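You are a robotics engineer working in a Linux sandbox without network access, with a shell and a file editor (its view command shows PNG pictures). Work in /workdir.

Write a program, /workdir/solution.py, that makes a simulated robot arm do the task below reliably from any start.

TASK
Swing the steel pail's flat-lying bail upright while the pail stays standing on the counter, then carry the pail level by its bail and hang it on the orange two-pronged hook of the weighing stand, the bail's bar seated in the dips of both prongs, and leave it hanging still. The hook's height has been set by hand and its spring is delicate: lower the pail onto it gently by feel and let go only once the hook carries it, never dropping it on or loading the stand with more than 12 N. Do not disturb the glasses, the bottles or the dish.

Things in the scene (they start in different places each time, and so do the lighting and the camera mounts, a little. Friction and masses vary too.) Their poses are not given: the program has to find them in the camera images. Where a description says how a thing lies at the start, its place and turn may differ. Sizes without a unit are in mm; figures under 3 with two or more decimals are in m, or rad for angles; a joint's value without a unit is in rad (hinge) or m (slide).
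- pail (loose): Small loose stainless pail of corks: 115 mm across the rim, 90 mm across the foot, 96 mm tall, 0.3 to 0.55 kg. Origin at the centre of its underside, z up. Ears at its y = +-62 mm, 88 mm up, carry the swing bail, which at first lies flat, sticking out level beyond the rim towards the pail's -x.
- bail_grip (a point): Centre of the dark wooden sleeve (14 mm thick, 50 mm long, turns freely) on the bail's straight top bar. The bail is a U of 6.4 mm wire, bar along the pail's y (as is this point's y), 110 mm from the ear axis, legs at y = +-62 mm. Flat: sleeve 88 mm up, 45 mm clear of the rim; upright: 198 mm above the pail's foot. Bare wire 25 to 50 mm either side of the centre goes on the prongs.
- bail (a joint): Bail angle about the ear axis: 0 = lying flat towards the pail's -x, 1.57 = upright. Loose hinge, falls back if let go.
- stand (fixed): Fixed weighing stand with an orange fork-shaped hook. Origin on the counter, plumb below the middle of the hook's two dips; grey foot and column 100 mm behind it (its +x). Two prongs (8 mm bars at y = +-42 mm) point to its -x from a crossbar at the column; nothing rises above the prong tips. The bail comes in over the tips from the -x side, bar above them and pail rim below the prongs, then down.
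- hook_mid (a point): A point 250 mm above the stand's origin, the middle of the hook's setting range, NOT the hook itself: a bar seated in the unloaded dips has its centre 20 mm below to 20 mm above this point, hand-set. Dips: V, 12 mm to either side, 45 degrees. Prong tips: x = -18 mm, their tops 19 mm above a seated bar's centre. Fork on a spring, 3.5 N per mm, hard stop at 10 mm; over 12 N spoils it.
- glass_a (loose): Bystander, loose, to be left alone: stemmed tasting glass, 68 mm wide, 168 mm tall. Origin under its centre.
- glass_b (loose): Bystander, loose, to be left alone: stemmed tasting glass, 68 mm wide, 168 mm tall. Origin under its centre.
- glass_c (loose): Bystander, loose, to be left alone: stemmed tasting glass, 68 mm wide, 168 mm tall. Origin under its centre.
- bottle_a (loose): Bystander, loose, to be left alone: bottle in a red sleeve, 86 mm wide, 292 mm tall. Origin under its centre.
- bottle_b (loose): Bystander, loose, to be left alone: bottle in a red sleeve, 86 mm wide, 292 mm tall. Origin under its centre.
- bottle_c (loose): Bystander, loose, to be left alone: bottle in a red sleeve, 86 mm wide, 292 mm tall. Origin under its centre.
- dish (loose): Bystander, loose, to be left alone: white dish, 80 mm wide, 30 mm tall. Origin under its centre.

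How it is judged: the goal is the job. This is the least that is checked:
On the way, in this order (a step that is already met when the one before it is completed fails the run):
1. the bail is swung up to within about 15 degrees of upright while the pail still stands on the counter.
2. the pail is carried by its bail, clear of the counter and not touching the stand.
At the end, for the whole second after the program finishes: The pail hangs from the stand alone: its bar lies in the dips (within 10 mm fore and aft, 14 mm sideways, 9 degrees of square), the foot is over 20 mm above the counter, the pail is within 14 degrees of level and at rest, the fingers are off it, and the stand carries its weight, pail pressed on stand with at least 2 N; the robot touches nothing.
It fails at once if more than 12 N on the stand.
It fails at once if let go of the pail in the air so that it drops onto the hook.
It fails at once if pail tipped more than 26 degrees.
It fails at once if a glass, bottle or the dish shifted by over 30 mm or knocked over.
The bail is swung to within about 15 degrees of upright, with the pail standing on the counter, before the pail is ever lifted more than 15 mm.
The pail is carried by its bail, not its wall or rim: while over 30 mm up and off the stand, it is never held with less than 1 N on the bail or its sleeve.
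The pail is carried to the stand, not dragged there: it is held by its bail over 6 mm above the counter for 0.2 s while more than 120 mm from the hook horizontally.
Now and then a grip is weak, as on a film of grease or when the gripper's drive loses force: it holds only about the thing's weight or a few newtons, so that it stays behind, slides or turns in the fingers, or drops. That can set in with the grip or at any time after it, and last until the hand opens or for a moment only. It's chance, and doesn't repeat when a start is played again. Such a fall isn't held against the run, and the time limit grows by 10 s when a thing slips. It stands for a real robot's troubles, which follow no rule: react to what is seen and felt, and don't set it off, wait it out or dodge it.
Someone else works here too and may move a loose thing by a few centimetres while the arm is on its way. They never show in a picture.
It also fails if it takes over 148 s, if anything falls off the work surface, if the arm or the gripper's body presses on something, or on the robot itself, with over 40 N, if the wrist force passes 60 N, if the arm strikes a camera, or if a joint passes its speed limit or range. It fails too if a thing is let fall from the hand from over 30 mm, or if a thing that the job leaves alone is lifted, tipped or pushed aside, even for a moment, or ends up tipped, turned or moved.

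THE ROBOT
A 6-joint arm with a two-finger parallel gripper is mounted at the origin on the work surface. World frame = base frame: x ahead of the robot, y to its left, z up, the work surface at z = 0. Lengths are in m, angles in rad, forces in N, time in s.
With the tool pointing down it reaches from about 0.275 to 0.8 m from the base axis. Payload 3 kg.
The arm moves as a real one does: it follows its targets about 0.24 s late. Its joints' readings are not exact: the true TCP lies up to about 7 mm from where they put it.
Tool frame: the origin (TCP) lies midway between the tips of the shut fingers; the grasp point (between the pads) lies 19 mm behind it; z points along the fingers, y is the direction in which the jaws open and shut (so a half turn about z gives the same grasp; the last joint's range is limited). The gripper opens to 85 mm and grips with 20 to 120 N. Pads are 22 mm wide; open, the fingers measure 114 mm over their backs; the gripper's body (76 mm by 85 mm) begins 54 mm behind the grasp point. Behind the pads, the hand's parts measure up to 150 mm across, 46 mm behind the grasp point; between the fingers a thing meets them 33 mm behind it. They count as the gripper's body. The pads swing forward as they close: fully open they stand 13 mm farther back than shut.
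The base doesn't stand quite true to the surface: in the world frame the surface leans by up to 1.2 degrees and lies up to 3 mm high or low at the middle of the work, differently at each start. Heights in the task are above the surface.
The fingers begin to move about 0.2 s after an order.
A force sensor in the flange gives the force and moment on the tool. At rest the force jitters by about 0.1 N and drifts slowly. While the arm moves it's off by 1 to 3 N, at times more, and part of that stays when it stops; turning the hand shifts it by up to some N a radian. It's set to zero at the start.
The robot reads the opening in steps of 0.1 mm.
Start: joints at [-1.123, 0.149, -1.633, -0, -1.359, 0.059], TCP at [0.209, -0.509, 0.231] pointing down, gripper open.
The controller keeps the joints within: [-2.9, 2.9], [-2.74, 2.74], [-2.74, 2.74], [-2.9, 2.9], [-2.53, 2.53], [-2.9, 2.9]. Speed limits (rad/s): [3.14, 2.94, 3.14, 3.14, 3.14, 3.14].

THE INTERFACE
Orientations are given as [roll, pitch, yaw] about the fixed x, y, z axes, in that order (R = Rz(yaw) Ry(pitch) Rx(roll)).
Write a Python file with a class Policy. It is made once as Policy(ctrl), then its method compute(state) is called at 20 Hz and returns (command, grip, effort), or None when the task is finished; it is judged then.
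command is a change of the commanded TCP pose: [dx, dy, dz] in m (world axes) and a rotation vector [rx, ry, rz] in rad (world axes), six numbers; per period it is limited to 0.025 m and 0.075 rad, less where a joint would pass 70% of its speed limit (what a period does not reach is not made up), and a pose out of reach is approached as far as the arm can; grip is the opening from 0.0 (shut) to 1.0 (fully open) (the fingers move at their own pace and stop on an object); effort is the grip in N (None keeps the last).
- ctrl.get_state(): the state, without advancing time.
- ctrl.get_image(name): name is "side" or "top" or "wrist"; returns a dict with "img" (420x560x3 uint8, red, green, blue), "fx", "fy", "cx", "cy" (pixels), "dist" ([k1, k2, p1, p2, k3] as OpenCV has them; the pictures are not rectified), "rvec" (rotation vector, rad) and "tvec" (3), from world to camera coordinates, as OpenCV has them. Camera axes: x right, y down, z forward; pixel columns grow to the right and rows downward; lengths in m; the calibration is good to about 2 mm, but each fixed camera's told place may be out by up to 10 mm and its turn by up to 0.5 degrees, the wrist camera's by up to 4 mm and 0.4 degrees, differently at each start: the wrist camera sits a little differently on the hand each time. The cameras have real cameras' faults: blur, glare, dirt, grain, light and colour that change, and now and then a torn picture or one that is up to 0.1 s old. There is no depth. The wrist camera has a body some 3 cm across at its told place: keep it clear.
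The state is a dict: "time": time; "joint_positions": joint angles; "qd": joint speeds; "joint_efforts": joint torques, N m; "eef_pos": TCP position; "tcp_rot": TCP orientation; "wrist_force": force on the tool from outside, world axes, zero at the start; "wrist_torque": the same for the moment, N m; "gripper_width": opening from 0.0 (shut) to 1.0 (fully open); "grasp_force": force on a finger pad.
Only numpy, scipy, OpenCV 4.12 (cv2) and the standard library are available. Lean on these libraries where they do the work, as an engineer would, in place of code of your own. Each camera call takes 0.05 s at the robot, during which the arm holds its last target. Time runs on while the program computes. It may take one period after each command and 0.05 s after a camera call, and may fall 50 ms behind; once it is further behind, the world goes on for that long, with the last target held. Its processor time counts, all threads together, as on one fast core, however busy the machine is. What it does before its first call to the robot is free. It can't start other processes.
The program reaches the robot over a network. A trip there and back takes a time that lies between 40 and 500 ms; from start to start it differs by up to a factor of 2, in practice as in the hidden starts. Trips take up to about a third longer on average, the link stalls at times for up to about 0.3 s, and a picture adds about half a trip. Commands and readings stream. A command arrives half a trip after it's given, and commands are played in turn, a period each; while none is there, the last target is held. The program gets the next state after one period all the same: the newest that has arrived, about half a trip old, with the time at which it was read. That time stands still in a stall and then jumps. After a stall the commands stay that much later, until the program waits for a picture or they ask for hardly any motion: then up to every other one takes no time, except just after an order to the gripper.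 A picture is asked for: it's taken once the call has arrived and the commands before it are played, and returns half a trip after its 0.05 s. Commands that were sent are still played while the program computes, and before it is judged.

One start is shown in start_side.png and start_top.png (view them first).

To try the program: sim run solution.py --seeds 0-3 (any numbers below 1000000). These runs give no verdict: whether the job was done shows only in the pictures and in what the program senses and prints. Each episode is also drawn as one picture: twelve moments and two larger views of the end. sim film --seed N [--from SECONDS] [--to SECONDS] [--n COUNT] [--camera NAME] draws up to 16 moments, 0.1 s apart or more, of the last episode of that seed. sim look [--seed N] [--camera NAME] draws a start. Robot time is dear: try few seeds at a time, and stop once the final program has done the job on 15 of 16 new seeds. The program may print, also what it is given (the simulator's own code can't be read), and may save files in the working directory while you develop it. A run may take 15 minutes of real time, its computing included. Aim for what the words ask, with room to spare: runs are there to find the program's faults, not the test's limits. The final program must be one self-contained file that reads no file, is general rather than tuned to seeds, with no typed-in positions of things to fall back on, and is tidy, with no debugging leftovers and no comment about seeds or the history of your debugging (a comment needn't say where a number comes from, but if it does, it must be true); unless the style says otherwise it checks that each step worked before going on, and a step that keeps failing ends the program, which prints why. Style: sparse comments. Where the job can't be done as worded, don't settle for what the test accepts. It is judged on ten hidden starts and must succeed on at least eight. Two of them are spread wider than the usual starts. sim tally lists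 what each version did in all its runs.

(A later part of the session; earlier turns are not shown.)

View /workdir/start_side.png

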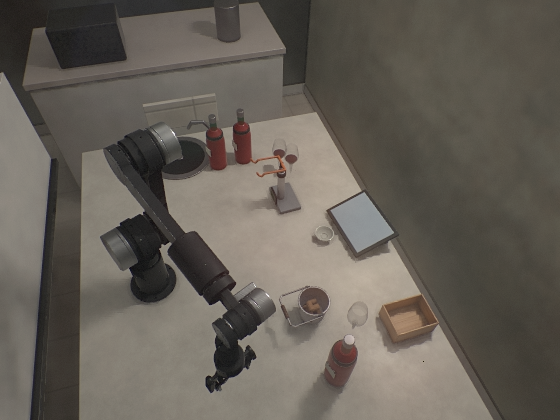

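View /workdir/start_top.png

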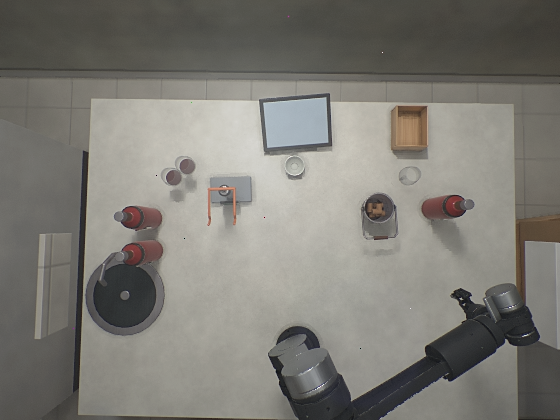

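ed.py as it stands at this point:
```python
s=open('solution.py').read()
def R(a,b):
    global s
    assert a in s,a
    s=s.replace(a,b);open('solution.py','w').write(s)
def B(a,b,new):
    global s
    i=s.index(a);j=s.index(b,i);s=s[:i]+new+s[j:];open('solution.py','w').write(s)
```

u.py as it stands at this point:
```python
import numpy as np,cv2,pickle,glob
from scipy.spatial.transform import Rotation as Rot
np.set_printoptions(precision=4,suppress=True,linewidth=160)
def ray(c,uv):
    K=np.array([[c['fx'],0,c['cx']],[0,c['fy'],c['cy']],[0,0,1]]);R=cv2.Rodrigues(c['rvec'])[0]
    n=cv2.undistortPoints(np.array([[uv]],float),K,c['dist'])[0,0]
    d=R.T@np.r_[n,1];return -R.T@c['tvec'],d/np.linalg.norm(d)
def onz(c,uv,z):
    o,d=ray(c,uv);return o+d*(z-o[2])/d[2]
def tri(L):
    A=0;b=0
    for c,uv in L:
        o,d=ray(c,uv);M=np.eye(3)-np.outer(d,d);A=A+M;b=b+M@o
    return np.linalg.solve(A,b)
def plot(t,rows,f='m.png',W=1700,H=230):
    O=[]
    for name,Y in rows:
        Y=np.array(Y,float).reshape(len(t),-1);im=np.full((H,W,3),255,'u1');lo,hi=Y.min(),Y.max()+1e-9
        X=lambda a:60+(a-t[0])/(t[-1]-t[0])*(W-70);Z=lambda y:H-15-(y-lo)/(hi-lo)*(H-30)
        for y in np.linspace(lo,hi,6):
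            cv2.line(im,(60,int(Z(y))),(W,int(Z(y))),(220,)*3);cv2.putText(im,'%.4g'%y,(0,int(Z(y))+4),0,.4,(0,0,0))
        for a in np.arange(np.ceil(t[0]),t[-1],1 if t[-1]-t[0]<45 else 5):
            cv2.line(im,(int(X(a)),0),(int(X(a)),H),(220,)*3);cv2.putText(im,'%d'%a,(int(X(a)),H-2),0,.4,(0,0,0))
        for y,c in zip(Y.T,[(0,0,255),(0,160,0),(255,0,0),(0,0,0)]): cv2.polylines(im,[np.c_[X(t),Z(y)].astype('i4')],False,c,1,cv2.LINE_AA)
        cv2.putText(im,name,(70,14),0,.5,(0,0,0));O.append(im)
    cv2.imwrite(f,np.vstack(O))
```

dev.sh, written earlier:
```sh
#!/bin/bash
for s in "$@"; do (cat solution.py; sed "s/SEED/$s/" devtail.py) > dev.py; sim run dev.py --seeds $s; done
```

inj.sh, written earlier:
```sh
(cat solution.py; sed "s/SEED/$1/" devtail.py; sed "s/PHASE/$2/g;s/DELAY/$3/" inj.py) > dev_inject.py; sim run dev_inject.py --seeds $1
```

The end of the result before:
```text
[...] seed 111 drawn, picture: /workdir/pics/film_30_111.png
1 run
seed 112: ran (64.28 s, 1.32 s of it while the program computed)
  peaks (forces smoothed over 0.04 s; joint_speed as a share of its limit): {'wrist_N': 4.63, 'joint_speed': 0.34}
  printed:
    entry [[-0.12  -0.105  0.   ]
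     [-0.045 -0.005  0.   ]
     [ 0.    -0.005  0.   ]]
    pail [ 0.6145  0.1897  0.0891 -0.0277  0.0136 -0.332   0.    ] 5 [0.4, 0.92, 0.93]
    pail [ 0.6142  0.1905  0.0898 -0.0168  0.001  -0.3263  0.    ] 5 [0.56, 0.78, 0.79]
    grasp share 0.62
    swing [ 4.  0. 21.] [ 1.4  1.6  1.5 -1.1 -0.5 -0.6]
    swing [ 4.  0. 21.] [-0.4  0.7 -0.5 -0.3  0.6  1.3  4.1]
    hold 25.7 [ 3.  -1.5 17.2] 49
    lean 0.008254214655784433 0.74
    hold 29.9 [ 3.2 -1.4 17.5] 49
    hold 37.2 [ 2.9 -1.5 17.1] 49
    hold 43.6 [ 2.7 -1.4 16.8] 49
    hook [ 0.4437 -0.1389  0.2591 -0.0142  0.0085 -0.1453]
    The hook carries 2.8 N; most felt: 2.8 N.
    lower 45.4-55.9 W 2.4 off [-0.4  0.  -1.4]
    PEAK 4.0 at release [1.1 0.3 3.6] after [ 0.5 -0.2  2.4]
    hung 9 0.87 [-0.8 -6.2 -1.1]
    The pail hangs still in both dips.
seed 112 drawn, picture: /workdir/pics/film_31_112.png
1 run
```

```bash
cd /workdir; python3 - <<'E'
from ed import *
R("load = side = peak = 0.0\n","self.forces.clear()\n        load = side = 0.0\n")
B('''                    print(f"The hook carries''',"            touched = touched",'''                    yield from self.open()
                    peak = np.linalg.norm(self.forces - zero[:3], axis=1).max()
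                    print(f"Let go with {load:.1f} N on the hook; the most felt was {peak:.1f} N.")
                    return
''')
R("        self.midlines = []\n","        self.midlines, self.forces = [], []\n")
R("        self.state = state\n","        self.state = state\n        self.forces.append(state[\"wrist_force\"])\n")
R("min(z, HOLD[2])","min(z, 0.024)")
R('''                if (yield from self.hangs_still()):
                    print("The pail hangs still in both dips.")
''','''                if (yield from self.hangs_still()):
''')
R('''< 0.012:
                return True''','''< 0.012:
                ahead, aside, _ = 1000 * np.abs(local(poses[-1][:3], self.hook))
                print(f"The pail hangs still in the dips, off by {ahead:.0f} mm fore and aft, {aside:.0f} mm sideways.")
                return True''')
E
awk 'length>120' solution.py; sim run solution.py --seeds 200-207
```

```text
seed 200: ran (63.03 s, 1.31 s of it while the program computed)
  peaks (forces smoothed over 0.04 s; joint_speed as a share of its limit): {'wrist_N': 4.29, 'joint_speed': 0.34}
  printed:
    Let go with 3.4 N on the hook; the most felt was 4.7 N.
    The pail hangs still in the dips, off by 0 mm fore and aft, 0 mm sideways.
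seed 201: ran (61.91 s, 1.17 s of it while the program computed)
  peaks (forces smoothed over 0.04 s; joint_speed as a share of its limit): {'wrist_N': 5.22, 'joint_speed': 0.29}
  printed:
    Let go with 4.1 N on the hook; the most felt was 5.3 N.
    The pail hangs still in the dips, off by 0 mm fore and aft, 0 mm sideways.
seed 202: ran (60.26 s, 1.26 s of it while the program computed)
  peaks (forces smoothed over 0.04 s; joint_speed as a share of its limit): {'wrist_N': 5.89, 'joint_speed': 0.28}
  printed:
    Let go with 3.1 N on the hook; the most felt was 3.9 N.
    The pail hangs still in the dips, off by 0 mm fore and aft, 0 mm sideways.
seed 203: ran (80.28 s, 1.27 s of it while the program computed)
  peaks (forces smoothed over 0.04 s; joint_speed as a share of its limit): {'wrist_N': 5.06, 'joint_speed': 0.39}; upsets: ['pail was moved 23 mm at 22.8 s']
  printed:
    Let go with 3.8 N on the hook; the most felt was 5.4 N.
    The pail hangs still in the dips, off by 0 mm fore and aft, 2 mm sideways.
seed 204: ran (68.26 s, 1.25 s of it while the program computed)
  peaks (forces smoothed over 0.04 s; joint_speed as a share of its limit): {'wrist_N': 4.51, 'joint_speed': 0.37}
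  printed:
    Let go with 4.2 N on the hook; the most felt was 4.8 N.
    The pail hangs still in the dips, off by 1 mm fore and aft, 1 mm sideways.
seed 205: ran (61.49 s, 1.24 s of it while the program computed)
  peaks (forces smoothed over 0.04 s; joint_speed as a share of its limit): {'wrist_N': 5.58, 'joint_speed': 0.38}; upsets: ['pail was moved 21 mm at 13.6 s']
  printed:
    Let go with 3.6 N on the hook; the most felt was 4.7 N.
    The pail hangs still in the dips, off by 1 mm fore and aft, 1 mm sideways.
seed 206: ran (65.42 s, 1.32 s of it while the program computed)
  peaks (forces smoothed over 0.04 s; joint_speed as a share of its limit): {'wrist_N': 5.36, 'joint_speed': 0.23}; upsets: ['pail was moved 22 mm at 13.8 s']
  printed:
    Let go with 4.9 N on the hook; the most felt was 5.9 N.
    The pail hangs still in the dips, off by 0 mm fore and aft, 2 mm sideways.
seed 207: ran (64.35 s, 1.38 s of it while the program computed)
  peaks (forces smoothed over 0.04 s; joint_speed as a share of its limit): {'wrist_N': 4.63, 'joint_speed': 0.32}; upsets: ['pail was moved 16 mm at 12.0 s']
  printed:
    Let go with 4.5 N on the hook; the most felt was 4.9 N.
    The pail hangs still in the dips, off by 1 mm fore and aft, 2 mm sideways.
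seed 200 drawn, picture: /workdir/pics/film_39_200.png
seed 201 drawn, picture: /workdir/pics/film_39_201.png
seed 202 drawn, picture: /workdir/pics/film_39_202.png
seed 203 drawn, picture: /workdir/pics/film_39_203.png
seed 204 drawn, picture: /workdir/pics/film_39_204.png
seed 205 drawn, picture: /workdir/pics/film_39_205.png
seed 206 drawn, picture: /workdir/pics/film_39_206.png
seed 207 drawn, picture: /workdir/pics/film_39_207.png
8 run
```

```bash
cd /workdir; sim run solution.py --seeds 208-215
```

View /workdir/pics/film_39_203.png

```text
seed 208: ran (70.21 s, 1.28 s of it while the program computed)
  peaks (forces smoothed over 0.04 s; joint_speed as a share of its limit): {'wrist_N': 5.28, 'joint_speed': 0.27}
  printed:
    Let go with 3.8 N on the hook; the most felt was 4.4 N.
    The pail hangs still in the dips, off by 0 mm fore and aft, 0 mm sideways.
seed 209: ran (61.56 s, 1.32 s of it while the program computed)
  peaks (forces smoothed over 0.04 s; joint_speed as a share of its limit): {'wrist_N': 5.39, 'joint_speed': 0.23}
  printed:
    Let go with 4.0 N on the hook; the most felt was 4.7 N.
    The pail hangs still in the dips, off by 0 mm fore and aft, 0 mm sideways.
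seed 210: ran (63.58 s, 1.33 s of it while the program computed)
  peaks (forces smoothed over 0.04 s; joint_speed as a share of its limit): {'wrist_N': 5.74, 'joint_speed': 0.52}; upsets: ['pail was moved 23 mm at 16.0 s']
  printed:
    Let go with 6.5 N on the hook; the most felt was 7.3 N.
    The pail hangs still in the dips, off by 1 mm fore and aft, 3 mm sideways.
seed 211: ran (62.06 s, 1.21 s of it while the program computed)
  peaks (forces smoothed over 0.04 s; joint_speed as a share of its limit): {'wrist_N': 6.96, 'joint_speed': 0.3}; upsets: ['pail was moved 22 mm at 13.4 s']
  printed:
    Let go with 4.7 N on the hook; the most felt was 6.2 N.
    The pail hangs still in the dips, off by 0 mm fore and aft, 0 mm sideways.
seed 212: ran (61.6 s, 1.15 s of it while the program computed)
  peaks (forces smoothed over 0.04 s; joint_speed as a share of its limit): {'wrist_N': 5.42, 'joint_speed': 0.24}
  printed:
    Let go with 4.5 N on the hook; the most felt was 5.3 N.
    The pail hangs still in the dips, off by 0 mm fore and aft, 2 mm sideways.
seed 213: ran (69.44 s, 1.22 s of it while the program computed)
  peaks (forces smoothed over 0.04 s; joint_speed as a share of its limit): {'wrist_N': 6.07, 'joint_speed': 0.27}
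  printed:
    Let go with 5.3 N on the hook; the most felt was 6.2 N.
    The pail hangs still in the dips, off by 1 mm fore and aft, 1 mm sideways.
seed 214: ran (60.32 s, 1.18 s of it while the program computed)
  peaks (forces smoothed over 0.04 s; joint_speed as a share of its limit): {'wrist_N': 6.95, 'joint_speed': 0.36}; upsets: ['pail was moved 24 mm at 12.4 s']
  printed:
    Let go with 3.6 N on the hook; the most felt was 4.7 N.
    The pail hangs still in the dips, off by 1 mm fore and aft, 0 mm sideways.
seed 215: ran (67.92 s, 1.22 s of it while the program computed)
  peaks (forces smoothed over 0.04 s; joint_speed as a share of its limit): {'wrist_N': 5.16, 'joint_speed': 0.28}; upsets: ['pail was moved 25 mm at 13.9 s']
  printed:
    Let go with 4.0 N on the hook; the most felt was 4.4 N.
    The pail hangs still in the dips, off by 0 mm fore and aft, 1 mm sideways.
seed 208 drawn, picture: /workdir/pics/film_47_208.png
seed 209 drawn, picture: /workdir/pics/film_47_209.png
seed 210 drawn, picture: /workdir/pics/film_47_210.png
seed 211 drawn, picture: /workdir/pics/film_47_211.png
seed 212 drawn, picture: /workdir/pics/film_47_212.png
seed 213 drawn, picture: /workdir/pics/film_47_213.png
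seed 214 drawn, picture: /workdir/pics/film_47_214.png
seed 215 drawn, picture: /workdir/pics/film_47_215.png
8 run
```

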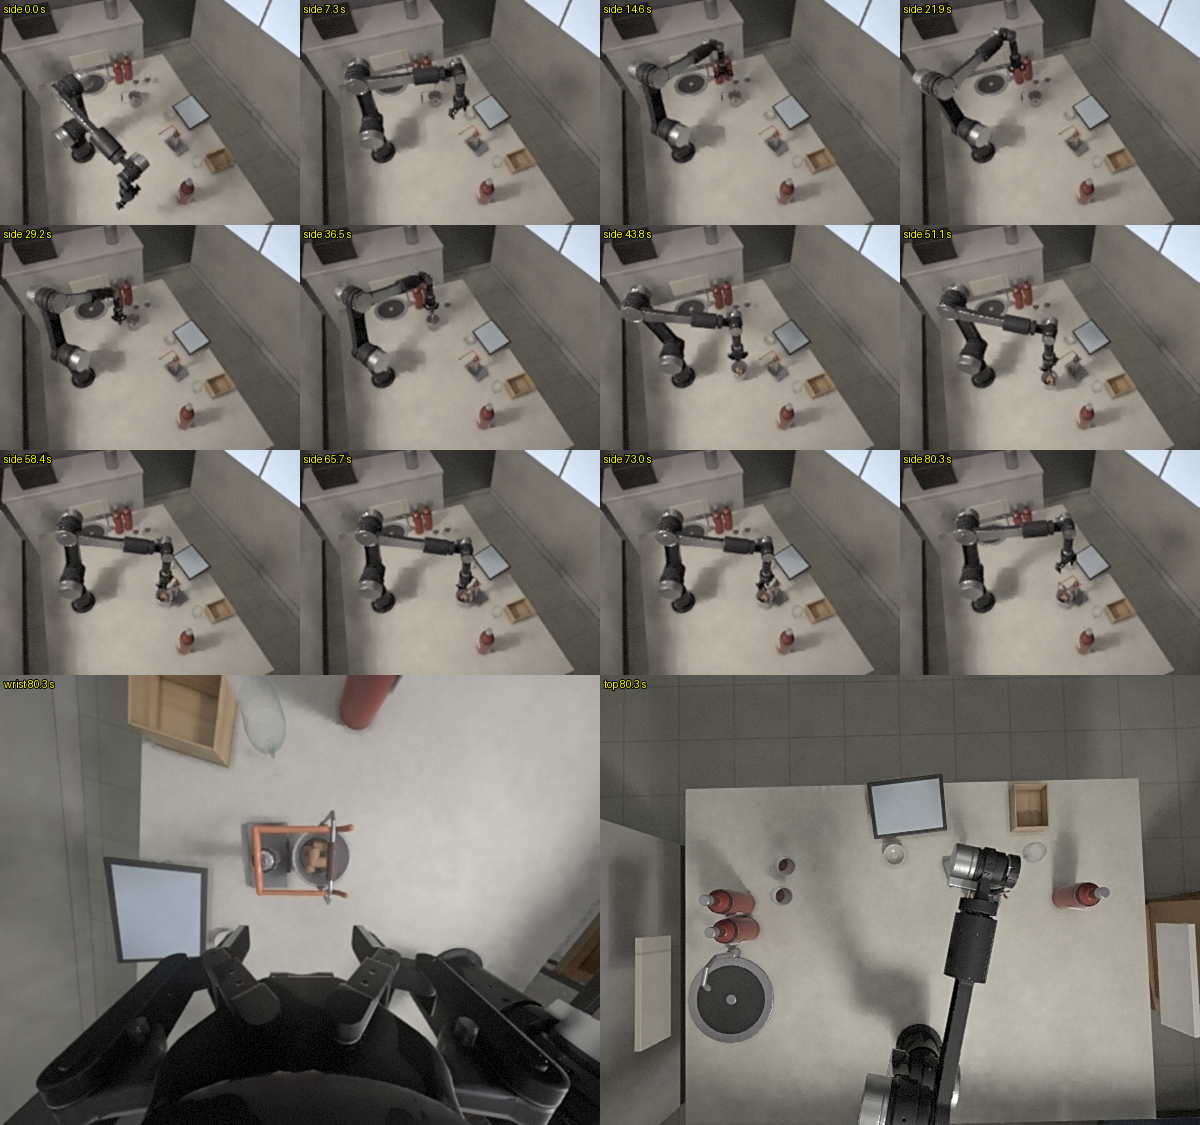

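```bash
cd /workdir; python3 -c "
from u import *
O=[]
for f in sorted(glob.glob('pics/film_39_*')+glob.glob('pics/film_47_*')):
    i=cv2.imread(f);O.append(np.hstack([i[:225,60:260],i[450:675,960:1160],cv2.resize(i[770:940,200:400],(265,225))]))
O+=[O[0]*0]*2
cv2.imwrite('m.png',np.vstack([np.hstack(O[k:k+3]) for k in range(0,18,3)]))"; sim tally | tail -30; sed -n '1,/^class Policy/p' solution.py
```

View /workdir/m.png

```text
versions 1-17: 20 runs
version 18, dev.py: 1 runs, on seeds 104; peak wrist force 4 N, highest fall 0 mm, largest shift of a thing to be left alone 0 mm
version 19, dev.py: 1 runs, on seeds 105; peak wrist force 6 N, highest fall 0 mm, largest shift of a thing to be left alone 0 mm
version 20, dev_inject.py: 1 runs, on seeds 106; peak wrist force 60 N, highest fall 0 mm, largest shift of a thing to be left alone 0 mm
version 21, dev_inject.py: 1 runs, on seeds 107; peak wrist force 16 N, highest fall 26 mm, largest shift of a thing to be left alone 0 mm
version 22, dev_inject.py: 1 runs, on seeds 108; peak wrist force 6 N, highest fall 68 mm, largest shift of a thing to be left alone 0 mm
version 23, dev_inject.py: 1 runs, on seeds 109; peak wrist force 20 N, highest fall 0 mm, largest shift of a thing to be left alone 0 mm
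version 24, dev_inject.py: 1 runs, on seeds 106; peak wrist force 6 N, highest fall 0 mm, largest shift of a thing to be left alone 0 mm
version 25, dev_inject.py: 1 runs, on seeds 110; peak wrist force 1 N, highest fall 0 mm, largest shift of a thing to be left alone 0 mm
version 26, dev_inject.py: 1 runs, on seeds 109; peak wrist force 6 N, highest fall 0 mm, largest shift of a thing to be left alone 0 mm
version 27, dev_inject.py: 1 runs, on seeds 111; peak wrist force 5 N, highest fall 25 mm, largest shift of a thing to be left alone 0 mm
version 28, dev_inject.py: 1 runs, on seeds 112; peak wrist force 5 N, highest fall 0 mm, largest shift of a thing to be left alone 0 mm
version 29, solution.py as it stands: 16 runs, on seeds 200-215; peak wrist force 7 N, highest fall 0 mm, largest shift of a thing to be left alone 0 mm
"""Swings a pail's bail upright, carries the pail by it and hangs it on the weighing stand's hook.

A pose is [x, y, z, roll, pitch, yaw]. The hook's origin is the middle of a seated bar, and so is a
hanging pail's. A standing pail's origin lies between its ears, and its pose ends with the bail's angle.
"""
import itertools

import cv2
import numpy as np
from scipy.ndimage import gaussian_filter1d, map_coordinates, maximum_filter1d, uniform_filter1d
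from scipy.optimize import least_squares
from scipy.spatial.distance import cdist
from scipy.spatial.transform import Rotation

DT = 0.05
UP = np.array([0.0, 0.0, 1.0])

EAR_Z, BAIL, LEG_Y, WIRE_R = 0.088, 0.110, 0.062, 0.0032
RIM_R, RIM_Z, SLEEVE_R, SLEEVE_HALF = 0.0575, 0.096, 0.007, 0.025
WEIGHT_RANGE = (3.0, 5.4)
HOOK_Z, PRONG_Y, COLUMN_X, SPRING = 0.250, 0.042, 0.100, 3500.0
GLASS_R, BOTTLE_R = 0.034, 0.043

STROKE, MIN_REACH, LEVER, EFFORT, AJAR = 0.085, 0.275, 0.18, 50.0, 0.5
HOLD = np.array([0.004, 0, 0.021])  # sleeve from the TCP: a little towards the camera, so that both ends show
STEEP, UPRIGHT = np.radians([60, 86])
TRAVEL_Z, SLACK, CARRY_LIFT, ENTRY_RISE = 0.35, 0.0023, 0.045, 0.040
WIDE, NEAR = (14, 7, 4, 2.5), (5, 3.5, 2.5)  # edge search per round of a fit, in pixels


class Failure(Exception):
    """The job cannot go on."""


class Retry(Exception):
    """The pail has to be found and gripped again."""


# ---------------------------------------------------------------- geometry

def wrap(angle):
    return (angle + np.pi) % (2 * np.pi) - np.pi


def turned(points, yaw):
    return Rotation.from_euler("z", yaw).apply(points)


def placed(points, pose):
    return Rotation.from_euler("xyz", pose[3:6]).apply(points) + pose[:3]


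def local(points, pose):
    return Rotation.from_euler("xyz", pose[3:6]).apply(points - pose[:3], inverse=True)


def eased(duration):
    u = np.linspace(0, 1, int(duration / DT) + 2)[1:]
    return u ** 3 * (10 - 15 * u + 6 * u ** 2)


def rod(corners, radius, shiny=False):
    """Samples along a bent rod, one per row: point, direction, radius, shiny."""
    rows = []
    for a, b in itertools.pairwise(np.array(corners)):
        length = np.linalg.norm(b - a)
        for u in np.linspace(0, 1, max(int(length / 0.003), 1) + 2)[1:-1]:
            rows.append(np.r_[a + u * (b - a), (b - a) / length, radius, shiny])
    return np.array(rows)


def bail_model():
    corners = np.array([(-BAIL, SLEEVE_HALF, 0), (-BAIL, 0.050, 0), (0.012 - BAIL, LEG_Y, 0), (-0.02, LEG_Y, 0)])
    wires = [rod(corners * [1, side, 1], WIRE_R, shiny=True) for side in (1, -1)]
    return np.vstack([rod([(-BAIL, -SLEEVE_HALF, 0), (-BAIL, SLEEVE_HALF, 0)], SLEEVE_R)] + wires)


def rim_model():
    turns = np.linspace(0, 2 * np.pi, 61)
    return rod([(0.0555 * np.cos(t), 0.0555 * np.sin(t), RIM_Z - EAR_Z) for t in turns], 0.0025, shiny=True)


def pail_model(angle):
    swung = Rotation.from_euler("y", angle)
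    return np.vstack([np.c_[swung.apply(FLAT_BAIL[:, :3]), swung.apply(FLAT_BAIL[:, 3:6]), FLAT_BAIL[:, 6:]], RIM])


def sleeve_of(pail):
    return placed([-BAIL * np.cos(pail[6]), 0, BAIL * np.sin(pail[6])], pail)


def fork_model():
    profile = [(COLUMN_X, 0.0018), (0.012, 0.004), (0, -0.008), (-0.012, 0.004), (-0.018, 0.017)]
    prongs = [rod([(x, y, z) for x, z in profile], 0.004) for y in (-PRONG_Y, PRONG_Y)]
    return np.vstack(prongs + [rod([(COLUMN_X, -0.038, 0.0018), (COLUMN_X, 0.038, 0.0018)], 0.0045)])


FLAT_BAIL, RIM, FORK = bail_model(), rim_model(), fork_model()
HUNG_PAIL = pail_model(np.pi / 2) - np.r_[BAIL * UP, np.zeros(5)]


# ---------------------------------------------------------------- vision

def disc(size):
    return cv2.getStructuringElement(cv2.MORPH_ELLIPSE, (size, size))


def sample(field, uv):
    return map_coordinates(field, [uv[..., 1], uv[..., 0]], order=1, mode="nearest")


def darkness(img):
    return -np.log(img[..., 1] + 0.1)


def orangeness(img):
    return img[..., 0] - (img[..., 1] + img[..., 2]) / 2


class View:
    """A picture, balanced on the counter's grey, with its calibration."""

    def __init__(self, shot):
        img = shot["img"].astype(np.float32)
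        pixels = img[::3, ::3].reshape(-1, 3)
        grey = pixels.mean(1)
        low, high = np.percentile(grey, [55, 90])
        white = np.median(pixels[(grey >= low) & (grey <= high)], axis=0) + 1
        self.img = cv2.GaussianBlur(img / white, (0, 0), 0.6)
        self.K = np.array([[shot["fx"], 0, shot["cx"]], [0, shot["fy"], shot["cy"]], [0, 0, 1.0]])
        self.dist, self.rvec, self.tvec = (np.asarray(shot[key], float) for key in ("dist", "rvec", "tvec"))
        self.R = cv2.Rodrigues(self.rvec)[0]
        self.eye = -self.R.T @ self.tvec

    def project(self, points):
        return cv2.projectPoints(np.ascontiguousarray(points), self.rvec, self.tvec, self.K, self.dist)[0][:, 0]

    def inside(self, uv):
        return np.all((uv > 2) & (uv < np.array(self.img.shape[1::-1]) - 3), axis=-1)


class Plan:
    """A view resampled onto a level plane, all of the counter or a patch: columns along x, rows along y."""
    STEP = 0.003

    def __init__(self, view, z, near=None):
        corner, size = ((0.12, -0.66), (270, 440)) if near is None else (near[:2] - 0.24, (160, 160))
        self.corner = np.append(corner, z)
        grid = np.c_[self.STEP * np.eye(3)[:, :2], self.corner]
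        from_camera = np.linalg.inv(view.R @ grid + np.outer(view.tvec, UP))
        maps = cv2.initUndistortRectifyMap(view.K, view.dist, from_camera, np.eye(3), size, cv2.CV_32FC1)
        self.img = cv2.remap(view.img, *maps, cv2.INTER_LINEAR, borderMode=cv2.BORDER_REPLICATE)

    def world(self, cell):
        return self.corner + self.STEP * np.append(cell, 0)

    def mean_over(self, field, offsets):
        """For every cell, the field's mean at the given metric offsets from it."""
        cells = np.rint(offsets[:, :2] / self.STEP).astype(int)
        half = np.abs(cells).max()
        kernel = np.zeros((2 * half + 1, 2 * half + 1), np.float32)
        np.add.at(kernel, (cells[:, 1] + half, cells[:, 0] + half), 1 / len(cells))
        return cv2.filter2D(field, -1, kernel, borderType=cv2.BORDER_CONSTANT)


def find_hook(view, near=None):
    """Rough pose of the hook, a thin orange U seen from above, or None."""
    plan = Plan(view, HOOK_Z, near)
    thin = np.minimum(cv2.morphologyEx(plan.img[..., 0] - plan.img[..., 1], cv2.MORPH_TOPHAT, disc(7)), 0.3)
    thin = cv2.GaussianBlur(thin, (0, 0), 0.8)
    thin -= cv2.blur(thin, (11, 11))
    corners = [(-0.015, PRONG_Y, 0), (COLUMN_X, PRONG_Y, 0), (COLUMN_X, -PRONG_Y, 0), (-0.015, -PRONG_Y, 0)]
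    sides = [np.linspace(a, b, 30) for a, b in itertools.pairwise(corners)]
    best, pose = 0.035, None
    for yaw in np.radians(np.arange(-90, 91, 4)):
        parts = np.array([plan.mean_over(thin, turned(side, yaw)) for side in sides])
        _, score, _, cell = cv2.minMaxLoc((parts.min(0) + parts.mean(0)) / 2)
        if score > best:
            best, pose = score, np.r_[plan.world(cell), 0, 0, yaw]
    return pose


def find_pail(view, near=None):
    """The centre of a ring with corks in it, or None, and poses for a flat bail beside it, best first."""
    plan = Plan(view, EAR_Z, near)
    red, green, blue = cv2.split(plan.img)
    dark = darkness(plan.img)
    turns = np.radians(np.arange(0, 360, 2))
    ring = np.c_[np.cos(turns), np.sin(turns)]
    warm = np.maximum((red - blue) / (red + blue + 0.3), 0)
    cork = cv2.blur(np.clip(np.minimum(warm, 3 * (green - blue)), 0, 0.2), (15, 15))
    cork -= 2 * plan.mean_over(warm, ring * 0.066)
    gx, gy = (cv2.Sobel(-dark, cv2.CV_32F, *order) / 8 for order in ((1, 0), (0, 1)))
    rim = 0
    for arc in ring.reshape(12, -1, 2):
        nx, ny = arc.mean(0)
        rim += np.sqrt(np.abs(plan.mean_over(np.clip(gx * nx + gy * ny, 0, 0.15), arc * RIM_R))) / 12
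    _, score, _, cell = cv2.minMaxLoc(rim ** 2 * np.clip(cork, 0, 0.06))
    if score < 0.0005:
        return None, []

    spots = (BAIL + np.linspace(-0.012, 0.012, 9))[:, None, None] * ring
    stubs = spots[:, :, None] + np.linspace(-0.024, 0.024, 13)[:, None] * (ring @ [[0, 1], [-1, 0]])[:, None]
    values = sample(cv2.morphologyEx(dark, cv2.MORPH_TOPHAT, disc(11)), cell + stubs / plan.STEP)
    match = values.mean(2) - 0.5 * values.std(2)
    best = match.max(0)
    peaks = np.flatnonzero((best == maximum_filter1d(best, 13, mode="wrap")) & (best > 0.1))
    poses = []
    for j in sorted(peaks, key=lambda j: -best[j])[:4]:
        ears = plan.world(cell + (spots[match[:, j].argmax(), j] - BAIL * ring[j]) / plan.STEP)
        poses.append(np.r_[ears, 0, 0, wrap(turns[j] + np.pi), 0])
    return plan.world(cell), poses


def find_bystanders(view, near=None):
    """Bottles and filled glasses, by their red: one row of x, y, radius each."""
    plan = Plan(view, 0.09, near)
    red, green, blue = cv2.split(plan.img)
    flush = cv2.GaussianBlur((red - green - np.maximum(green - blue, 0)) / (red + 0.2), (0, 0), 1.5)
    flush -= cv2.morphologyEx(cv2.blur(flush, (9, 9)), cv2.MORPH_OPEN, np.ones((65, 65)))
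    mask = cv2.morphologyEx((flush > 0.075).astype(np.uint8), cv2.MORPH_OPEN, disc(11))
    _, _, stats, centres = cv2.connectedComponentsWithStats(mask)
    areas = stats[1:, cv2.CC_STAT_AREA] * plan.STEP ** 2
    return np.array([[*plan.world(centre)[:2], GLASS_R if area < np.pi * BOTTLE_R ** 2 else BOTTLE_R]
                     for centre, area in zip(centres[1:], areas)]).reshape(-1, 3)


def trace(view, field, model, pose, reach):
    """Looks across each sample of the model, within reach pixels, for the two edges of its rod.

    Returns where they lie, the search directions, their contrast, and how many samples are not seen end-on.
    """
    points = placed(model[:, :3], pose)
    along = placed(model[:, 3:6], pose) - pose[:3]
    side = np.cross(along, points - view.eye)
    broadside = np.linalg.norm(side, axis=1) > 0.2 * np.linalg.norm(points - view.eye, axis=1)
    side /= np.linalg.norm(side, axis=1, keepdims=True)
    uv = view.project(points)
    normal = (view.project(points + 1e-3 * along) - uv) @ [[0, 1], [-1, 0]]
    normal /= np.linalg.norm(normal, axis=1, keepdims=True)
    half = np.abs(np.sum((view.project(points + side * model[:, 6:7]) - uv) * normal, axis=1, keepdims=True))
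    shifts = np.linspace(-reach, reach, 61)

    def level(offset):
        return sample(field, uv[:, None] + (shifts + offset)[..., None] * normal[:, None])

    edges = np.array([level(sign * (half - 0.8)) - level(sign * (half + 0.8)) for sign in (1, -1)])
    edges = np.where(model[:, 7:], np.abs(edges), np.maximum(edges, 0))
    strength = uniform_filter1d(np.sqrt(edges[0] * edges[1]), 3, axis=0)
    found = uv + shifts[strength.argmax(1), None] * normal
    return found, normal, strength.max(1) * (broadside & view.inside(found)), broadside.sum()


def fit(views, feature, model, pose, reaches=WIDE):
    """Refines a pose and also returns the share of the model that lies on its edges.

    The model is an array of rod samples, or a function that makes one from the bail's angle.
    """
    fields = [feature(view.img) for view in views]

    def rods(p):
        return model(p[6]) if callable(model) else model

    def misses(p):
        points = placed(rods(p)[:, :3], p)
        return np.concatenate([np.sum((view.project(points) - found) * normal, axis=1)[contrast > 0.025]
                               for view, (found, normal, contrast, _) in zip(views, traces)])

    def residuals(p):
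        # The pull towards level is split up so that the robust loss does not cap it.
        return np.r_[misses(p), 10 * (p - pose), np.tile(10 * p[3:5], 150 if callable(model) else 16)]

    for reach in reaches:
        traces = [trace(view, field, rods(pose), pose, reach) for view, field in zip(views, fields)]
        pose = least_squares(residuals, pose, loss="soft_l1" if reach > 10 else "cauchy", f_scale=max(reach / 6, 0.6),
                             x_scale=[1, 1, 1, 10, 10, 10, 10][:len(pose)], ftol=1e-4, max_nfev=25).x
    return pose, np.sum(np.abs(misses(pose)) < 1.2) / sum(count for *_, count in traces)


def fit_hung(view, starts):
    return max((fit([view], darkness, HUNG_PAIL, start, NEAR) for start in starts), key=lambda result: result[1])


def raised_bails(view, centre, yaw):
    """The likeliest poses for a pail near this centre and yaw whose bail has stayed up."""
    rim, _ = max((fit([view], darkness, RIM, np.r_[centre + [dx, dy, 0], 0, 0, yaw], NEAR)
                  for dx, dy in itertools.product((-0.006, 0, 0.006), repeat=2)), key=lambda result: result[1])
    field = darkness(view.img)

    def contrast(pose):
        return np.sqrt(trace(view, field, pail_model(pose[6])[:len(FLAT_BAIL)], pose, 3)[2]).sum()

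    poses = [np.r_[rim[:3], 0, 0, yaw + turn, angle]
             for turn in np.linspace(-0.5, 0.5, 15) for angle in np.radians(np.arange(60, 121, 2))]
    return sorted(poses, key=contrast)[-6:]


def measure_pail(view, expected):
    """Pose of the standing pail, or None. Its bail lies flat, unless a slip has left it standing."""
    def standing(model, starts, reaches):
        fits = [fit([view], darkness, model, start, reaches) for start in starts]
        return [(pose, share) for pose, share in fits
                if share > 0.68 and np.abs(pose[3:5]).max() < 0.08 and abs(pose[2] - EAR_Z) < 0.025]

    centre, flat = find_pail(view, expected)
    found = standing(pail_model(0), flat + [np.r_[expected[:6], 0]], WIDE)
    if expected[6] > 0.5 and all(share < 0.8 for _, share in found):
        for around in [expected] if centre is None else [centre, expected]:
            found += standing(pail_model, raised_bails(view, np.r_[around[:2], expected[2]], expected[5]), NEAR)
    return max(found, key=lambda result: result[1], default=(None, 0))[0]


def measure_sleeve(view, centre, hand_yaw):
    """Centre of the gripped sleeve, from the jaws' mirror line and the sleeve's two ends, or None."""
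    along, across = turned(np.eye(3)[:2], hand_yaw)
    red, green, blue = cv2.split(np.log(view.img + 0.1))

    def patch(field, origin, lengths, widths):
        return sample(field, np.array([view.project(origin + s * along + np.outer(widths, across)) for s in lengths]))

    widths = np.linspace(-0.02, 0.02, 201)
    edges = np.abs(gaussian_filter1d(patch(green, centre, np.linspace(-0.028, 0.06, 45), widths), 1.5, order=1)) ** 0.5
    strips = np.lib.stride_tricks.sliding_window_view(edges - edges.mean(1, keepdims=True), 131, axis=1)
    centre = centre + across * widths[65 + np.sum(strips * strips[..., ::-1], axis=(0, 2)).argmax()]

    spots = np.linspace(-0.045, 0.045, 361)
    crest = centre + SLEEVE_R * UP
    wood = patch(2 * red - 2 * green - blue, crest, spots, np.linspace(-0.002, 0.002, 9)).mean(1)
    rise = gaussian_filter1d(wood, 3, order=1)
    length = spots[None, :] - spots[:, None]
    match = np.sqrt(np.outer(np.maximum(rise, 0), np.maximum(-rise, 0))) * (np.abs(length - 0.049) < 0.0055)
    i, j = np.unravel_index(match.argmax(), match.shape)
    if match[i, j] < 0.012:
        return None
    # The far end shows at the sleeve's crest, the near end where the wire enters it.
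    far, near = crest + np.outer(spots[[i, j]], along) - view.eye
    span = 2 * SLEEVE_HALF * along - (SLEEVE_R - WIRE_R) * UP
    scale = np.linalg.lstsq(np.c_[-far, near], span, rcond=None)[0][0]
    return view.eye + scale * far + SLEEVE_HALF * along - SLEEVE_R * UP


def pail_offset(view, sleeve, yaw):
    """How far the pail's axis lies ahead of the raised sleeve, or None."""
    pose, share = fit_hung(view, [np.r_[sleeve, 0, pitch, yaw] for pitch in np.arange(-0.35, 0.21, 0.05)])
    return -np.sin(pose[4]) * (BAIL + EAR_Z - RIM_Z) if share > 0.42 else None


# ---------------------------------------------------------------- planning

def hand_yaws(point, yaw):
    """The hand's yaws that set the jaws across a bar at this point and leave the last joint room."""
    bearing = np.arctan2(point[1], point[0]) + 0.07
    return [hand for hand in yaw + np.pi * np.arange(-2.5, 3) if abs(bearing - hand) < 2.55]


def stand_outline(hook):
    spots = [(x, y, 0) for x in (-0.015, 0.025, 0.065, 0.12) for y in (-PRONG_Y, PRONG_Y)]
    return np.c_[placed(spots, hook)[:, :2], np.repeat([0.005, 0.005, 0.04, 0.04], 2)]


def clearance(route, circles):
    """Least gap between the circles and a pail carried along the route."""
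    points = np.vstack([np.linspace(a[:2], b[:2], 25) for a, b in itertools.pairwise(route)])
    return np.min(cdist(points, circles[:, :2]) - circles[:, 2], initial=1.0) - LEG_Y - WIRE_R


def plan_entry(hook, bystanders):
    """A stop in front of the hook, a gate before the prong tips and the seat, giving any bystander room."""
    def points(option):
        aside, shift = option
        return placed([(-0.12, aside + shift, 0), (-0.045, shift, 0), (0, shift, 0)], hook)

    def cost(option):
        return max(0.015 - clearance(points(option), bystanders), 0) + 0.01 * abs(option[0]) + 0.2 * abs(option[1])

    return points(min(itertools.product(np.linspace(-0.1, 0.1, 5), (-0.005, 0, 0.005)), key=cost))


def plan_via(start, stop, hook, bystanders):
    """A via point for a short carry that keeps its distance from everything."""
    everything = np.vstack([bystanders, stand_outline(hook)])

    def cost(via):
        length = np.linalg.norm((via - start)[:2]) + np.linalg.norm((stop - via)[:2])
        gaps = np.array([clearance(leg, everything) for leg in ([start, via], [via, stop])])
        return length + 20 * np.sum(np.maximum(0.035 - gaps, 0)) + 20 * max(0.3 - np.hypot(*via[:2]), 0)

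    vias = [start + u * (stop - start) + turned([-back, 0, 0], hook[5])
            for back in np.arange(0, 0.26, 0.025) for u in np.linspace(0, 0.8, 7)]
    return min(vias, key=lambda via: round(cost(via), 3))


# ---------------------------------------------------------------- control

class Policy:
```

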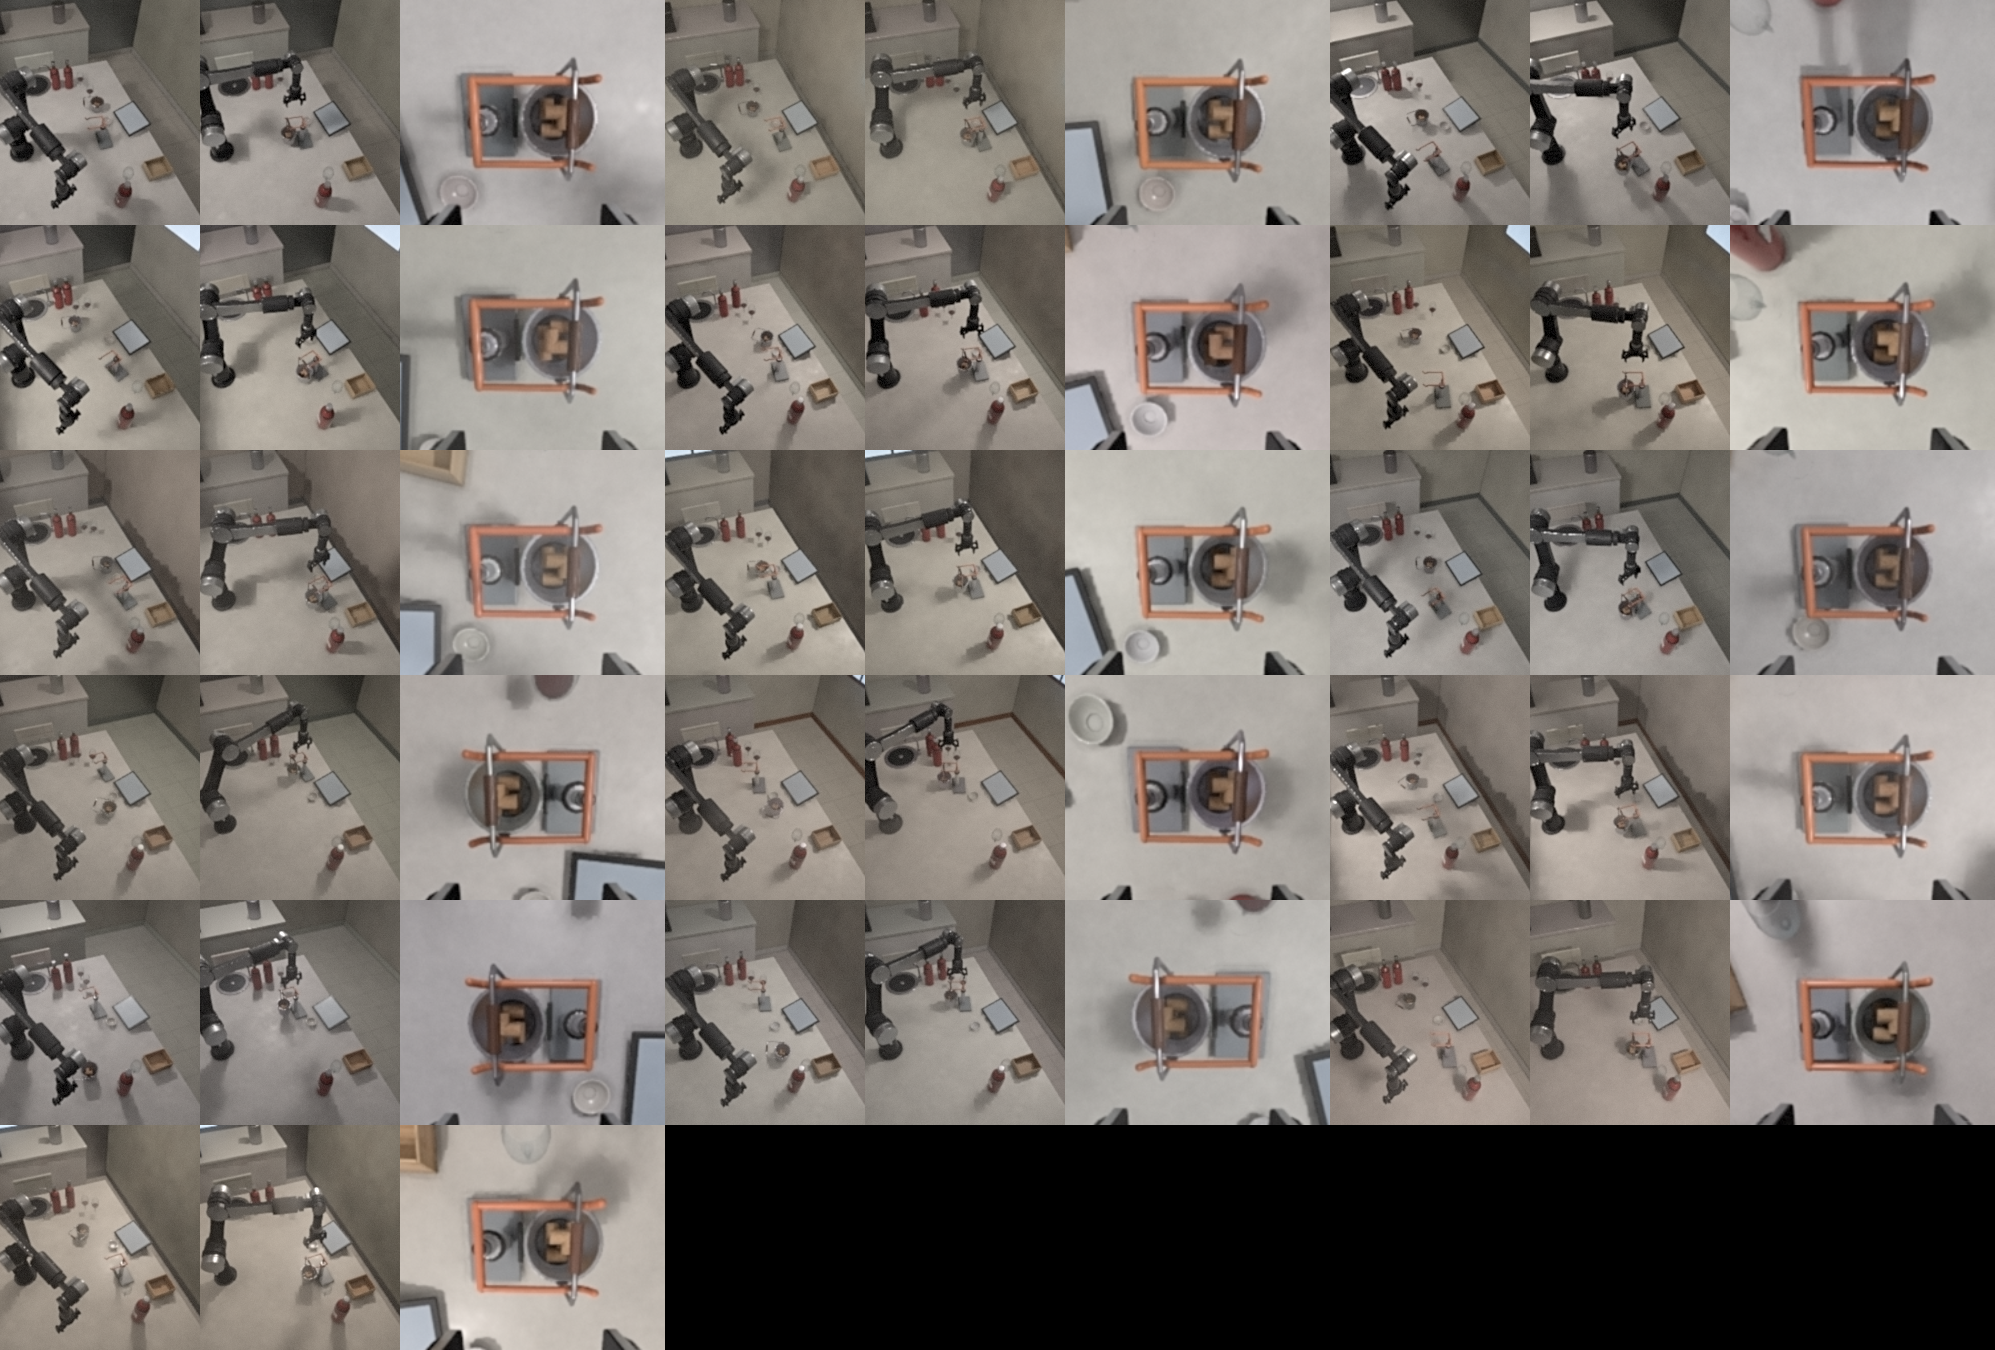

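```bash
cd /workdir; sed -i 's/HOOK_Z, PRONG_Y, COLUMN_X, SPRING = 0.250, 0.042, 0.100, 3500.0/HOOK_Z, PRONG_Y, COLUMN_X = 0.250, 0.042, 0.100/' solution.py; grep -c SPRING solution.py; python3 -c "import solution; print('imports')"; rm -rf d __pycache__ t[0-9]*.py probe[01].py dev.py dev.sh dev_inject.py devtail.py inj.py inj.sh ed.py u.py vis.py fit.py low.py show.py m.png p.png p2.png b.png; ls
```

```text
0
imports
pics
solution.py
start_side.png
start_top.png
```

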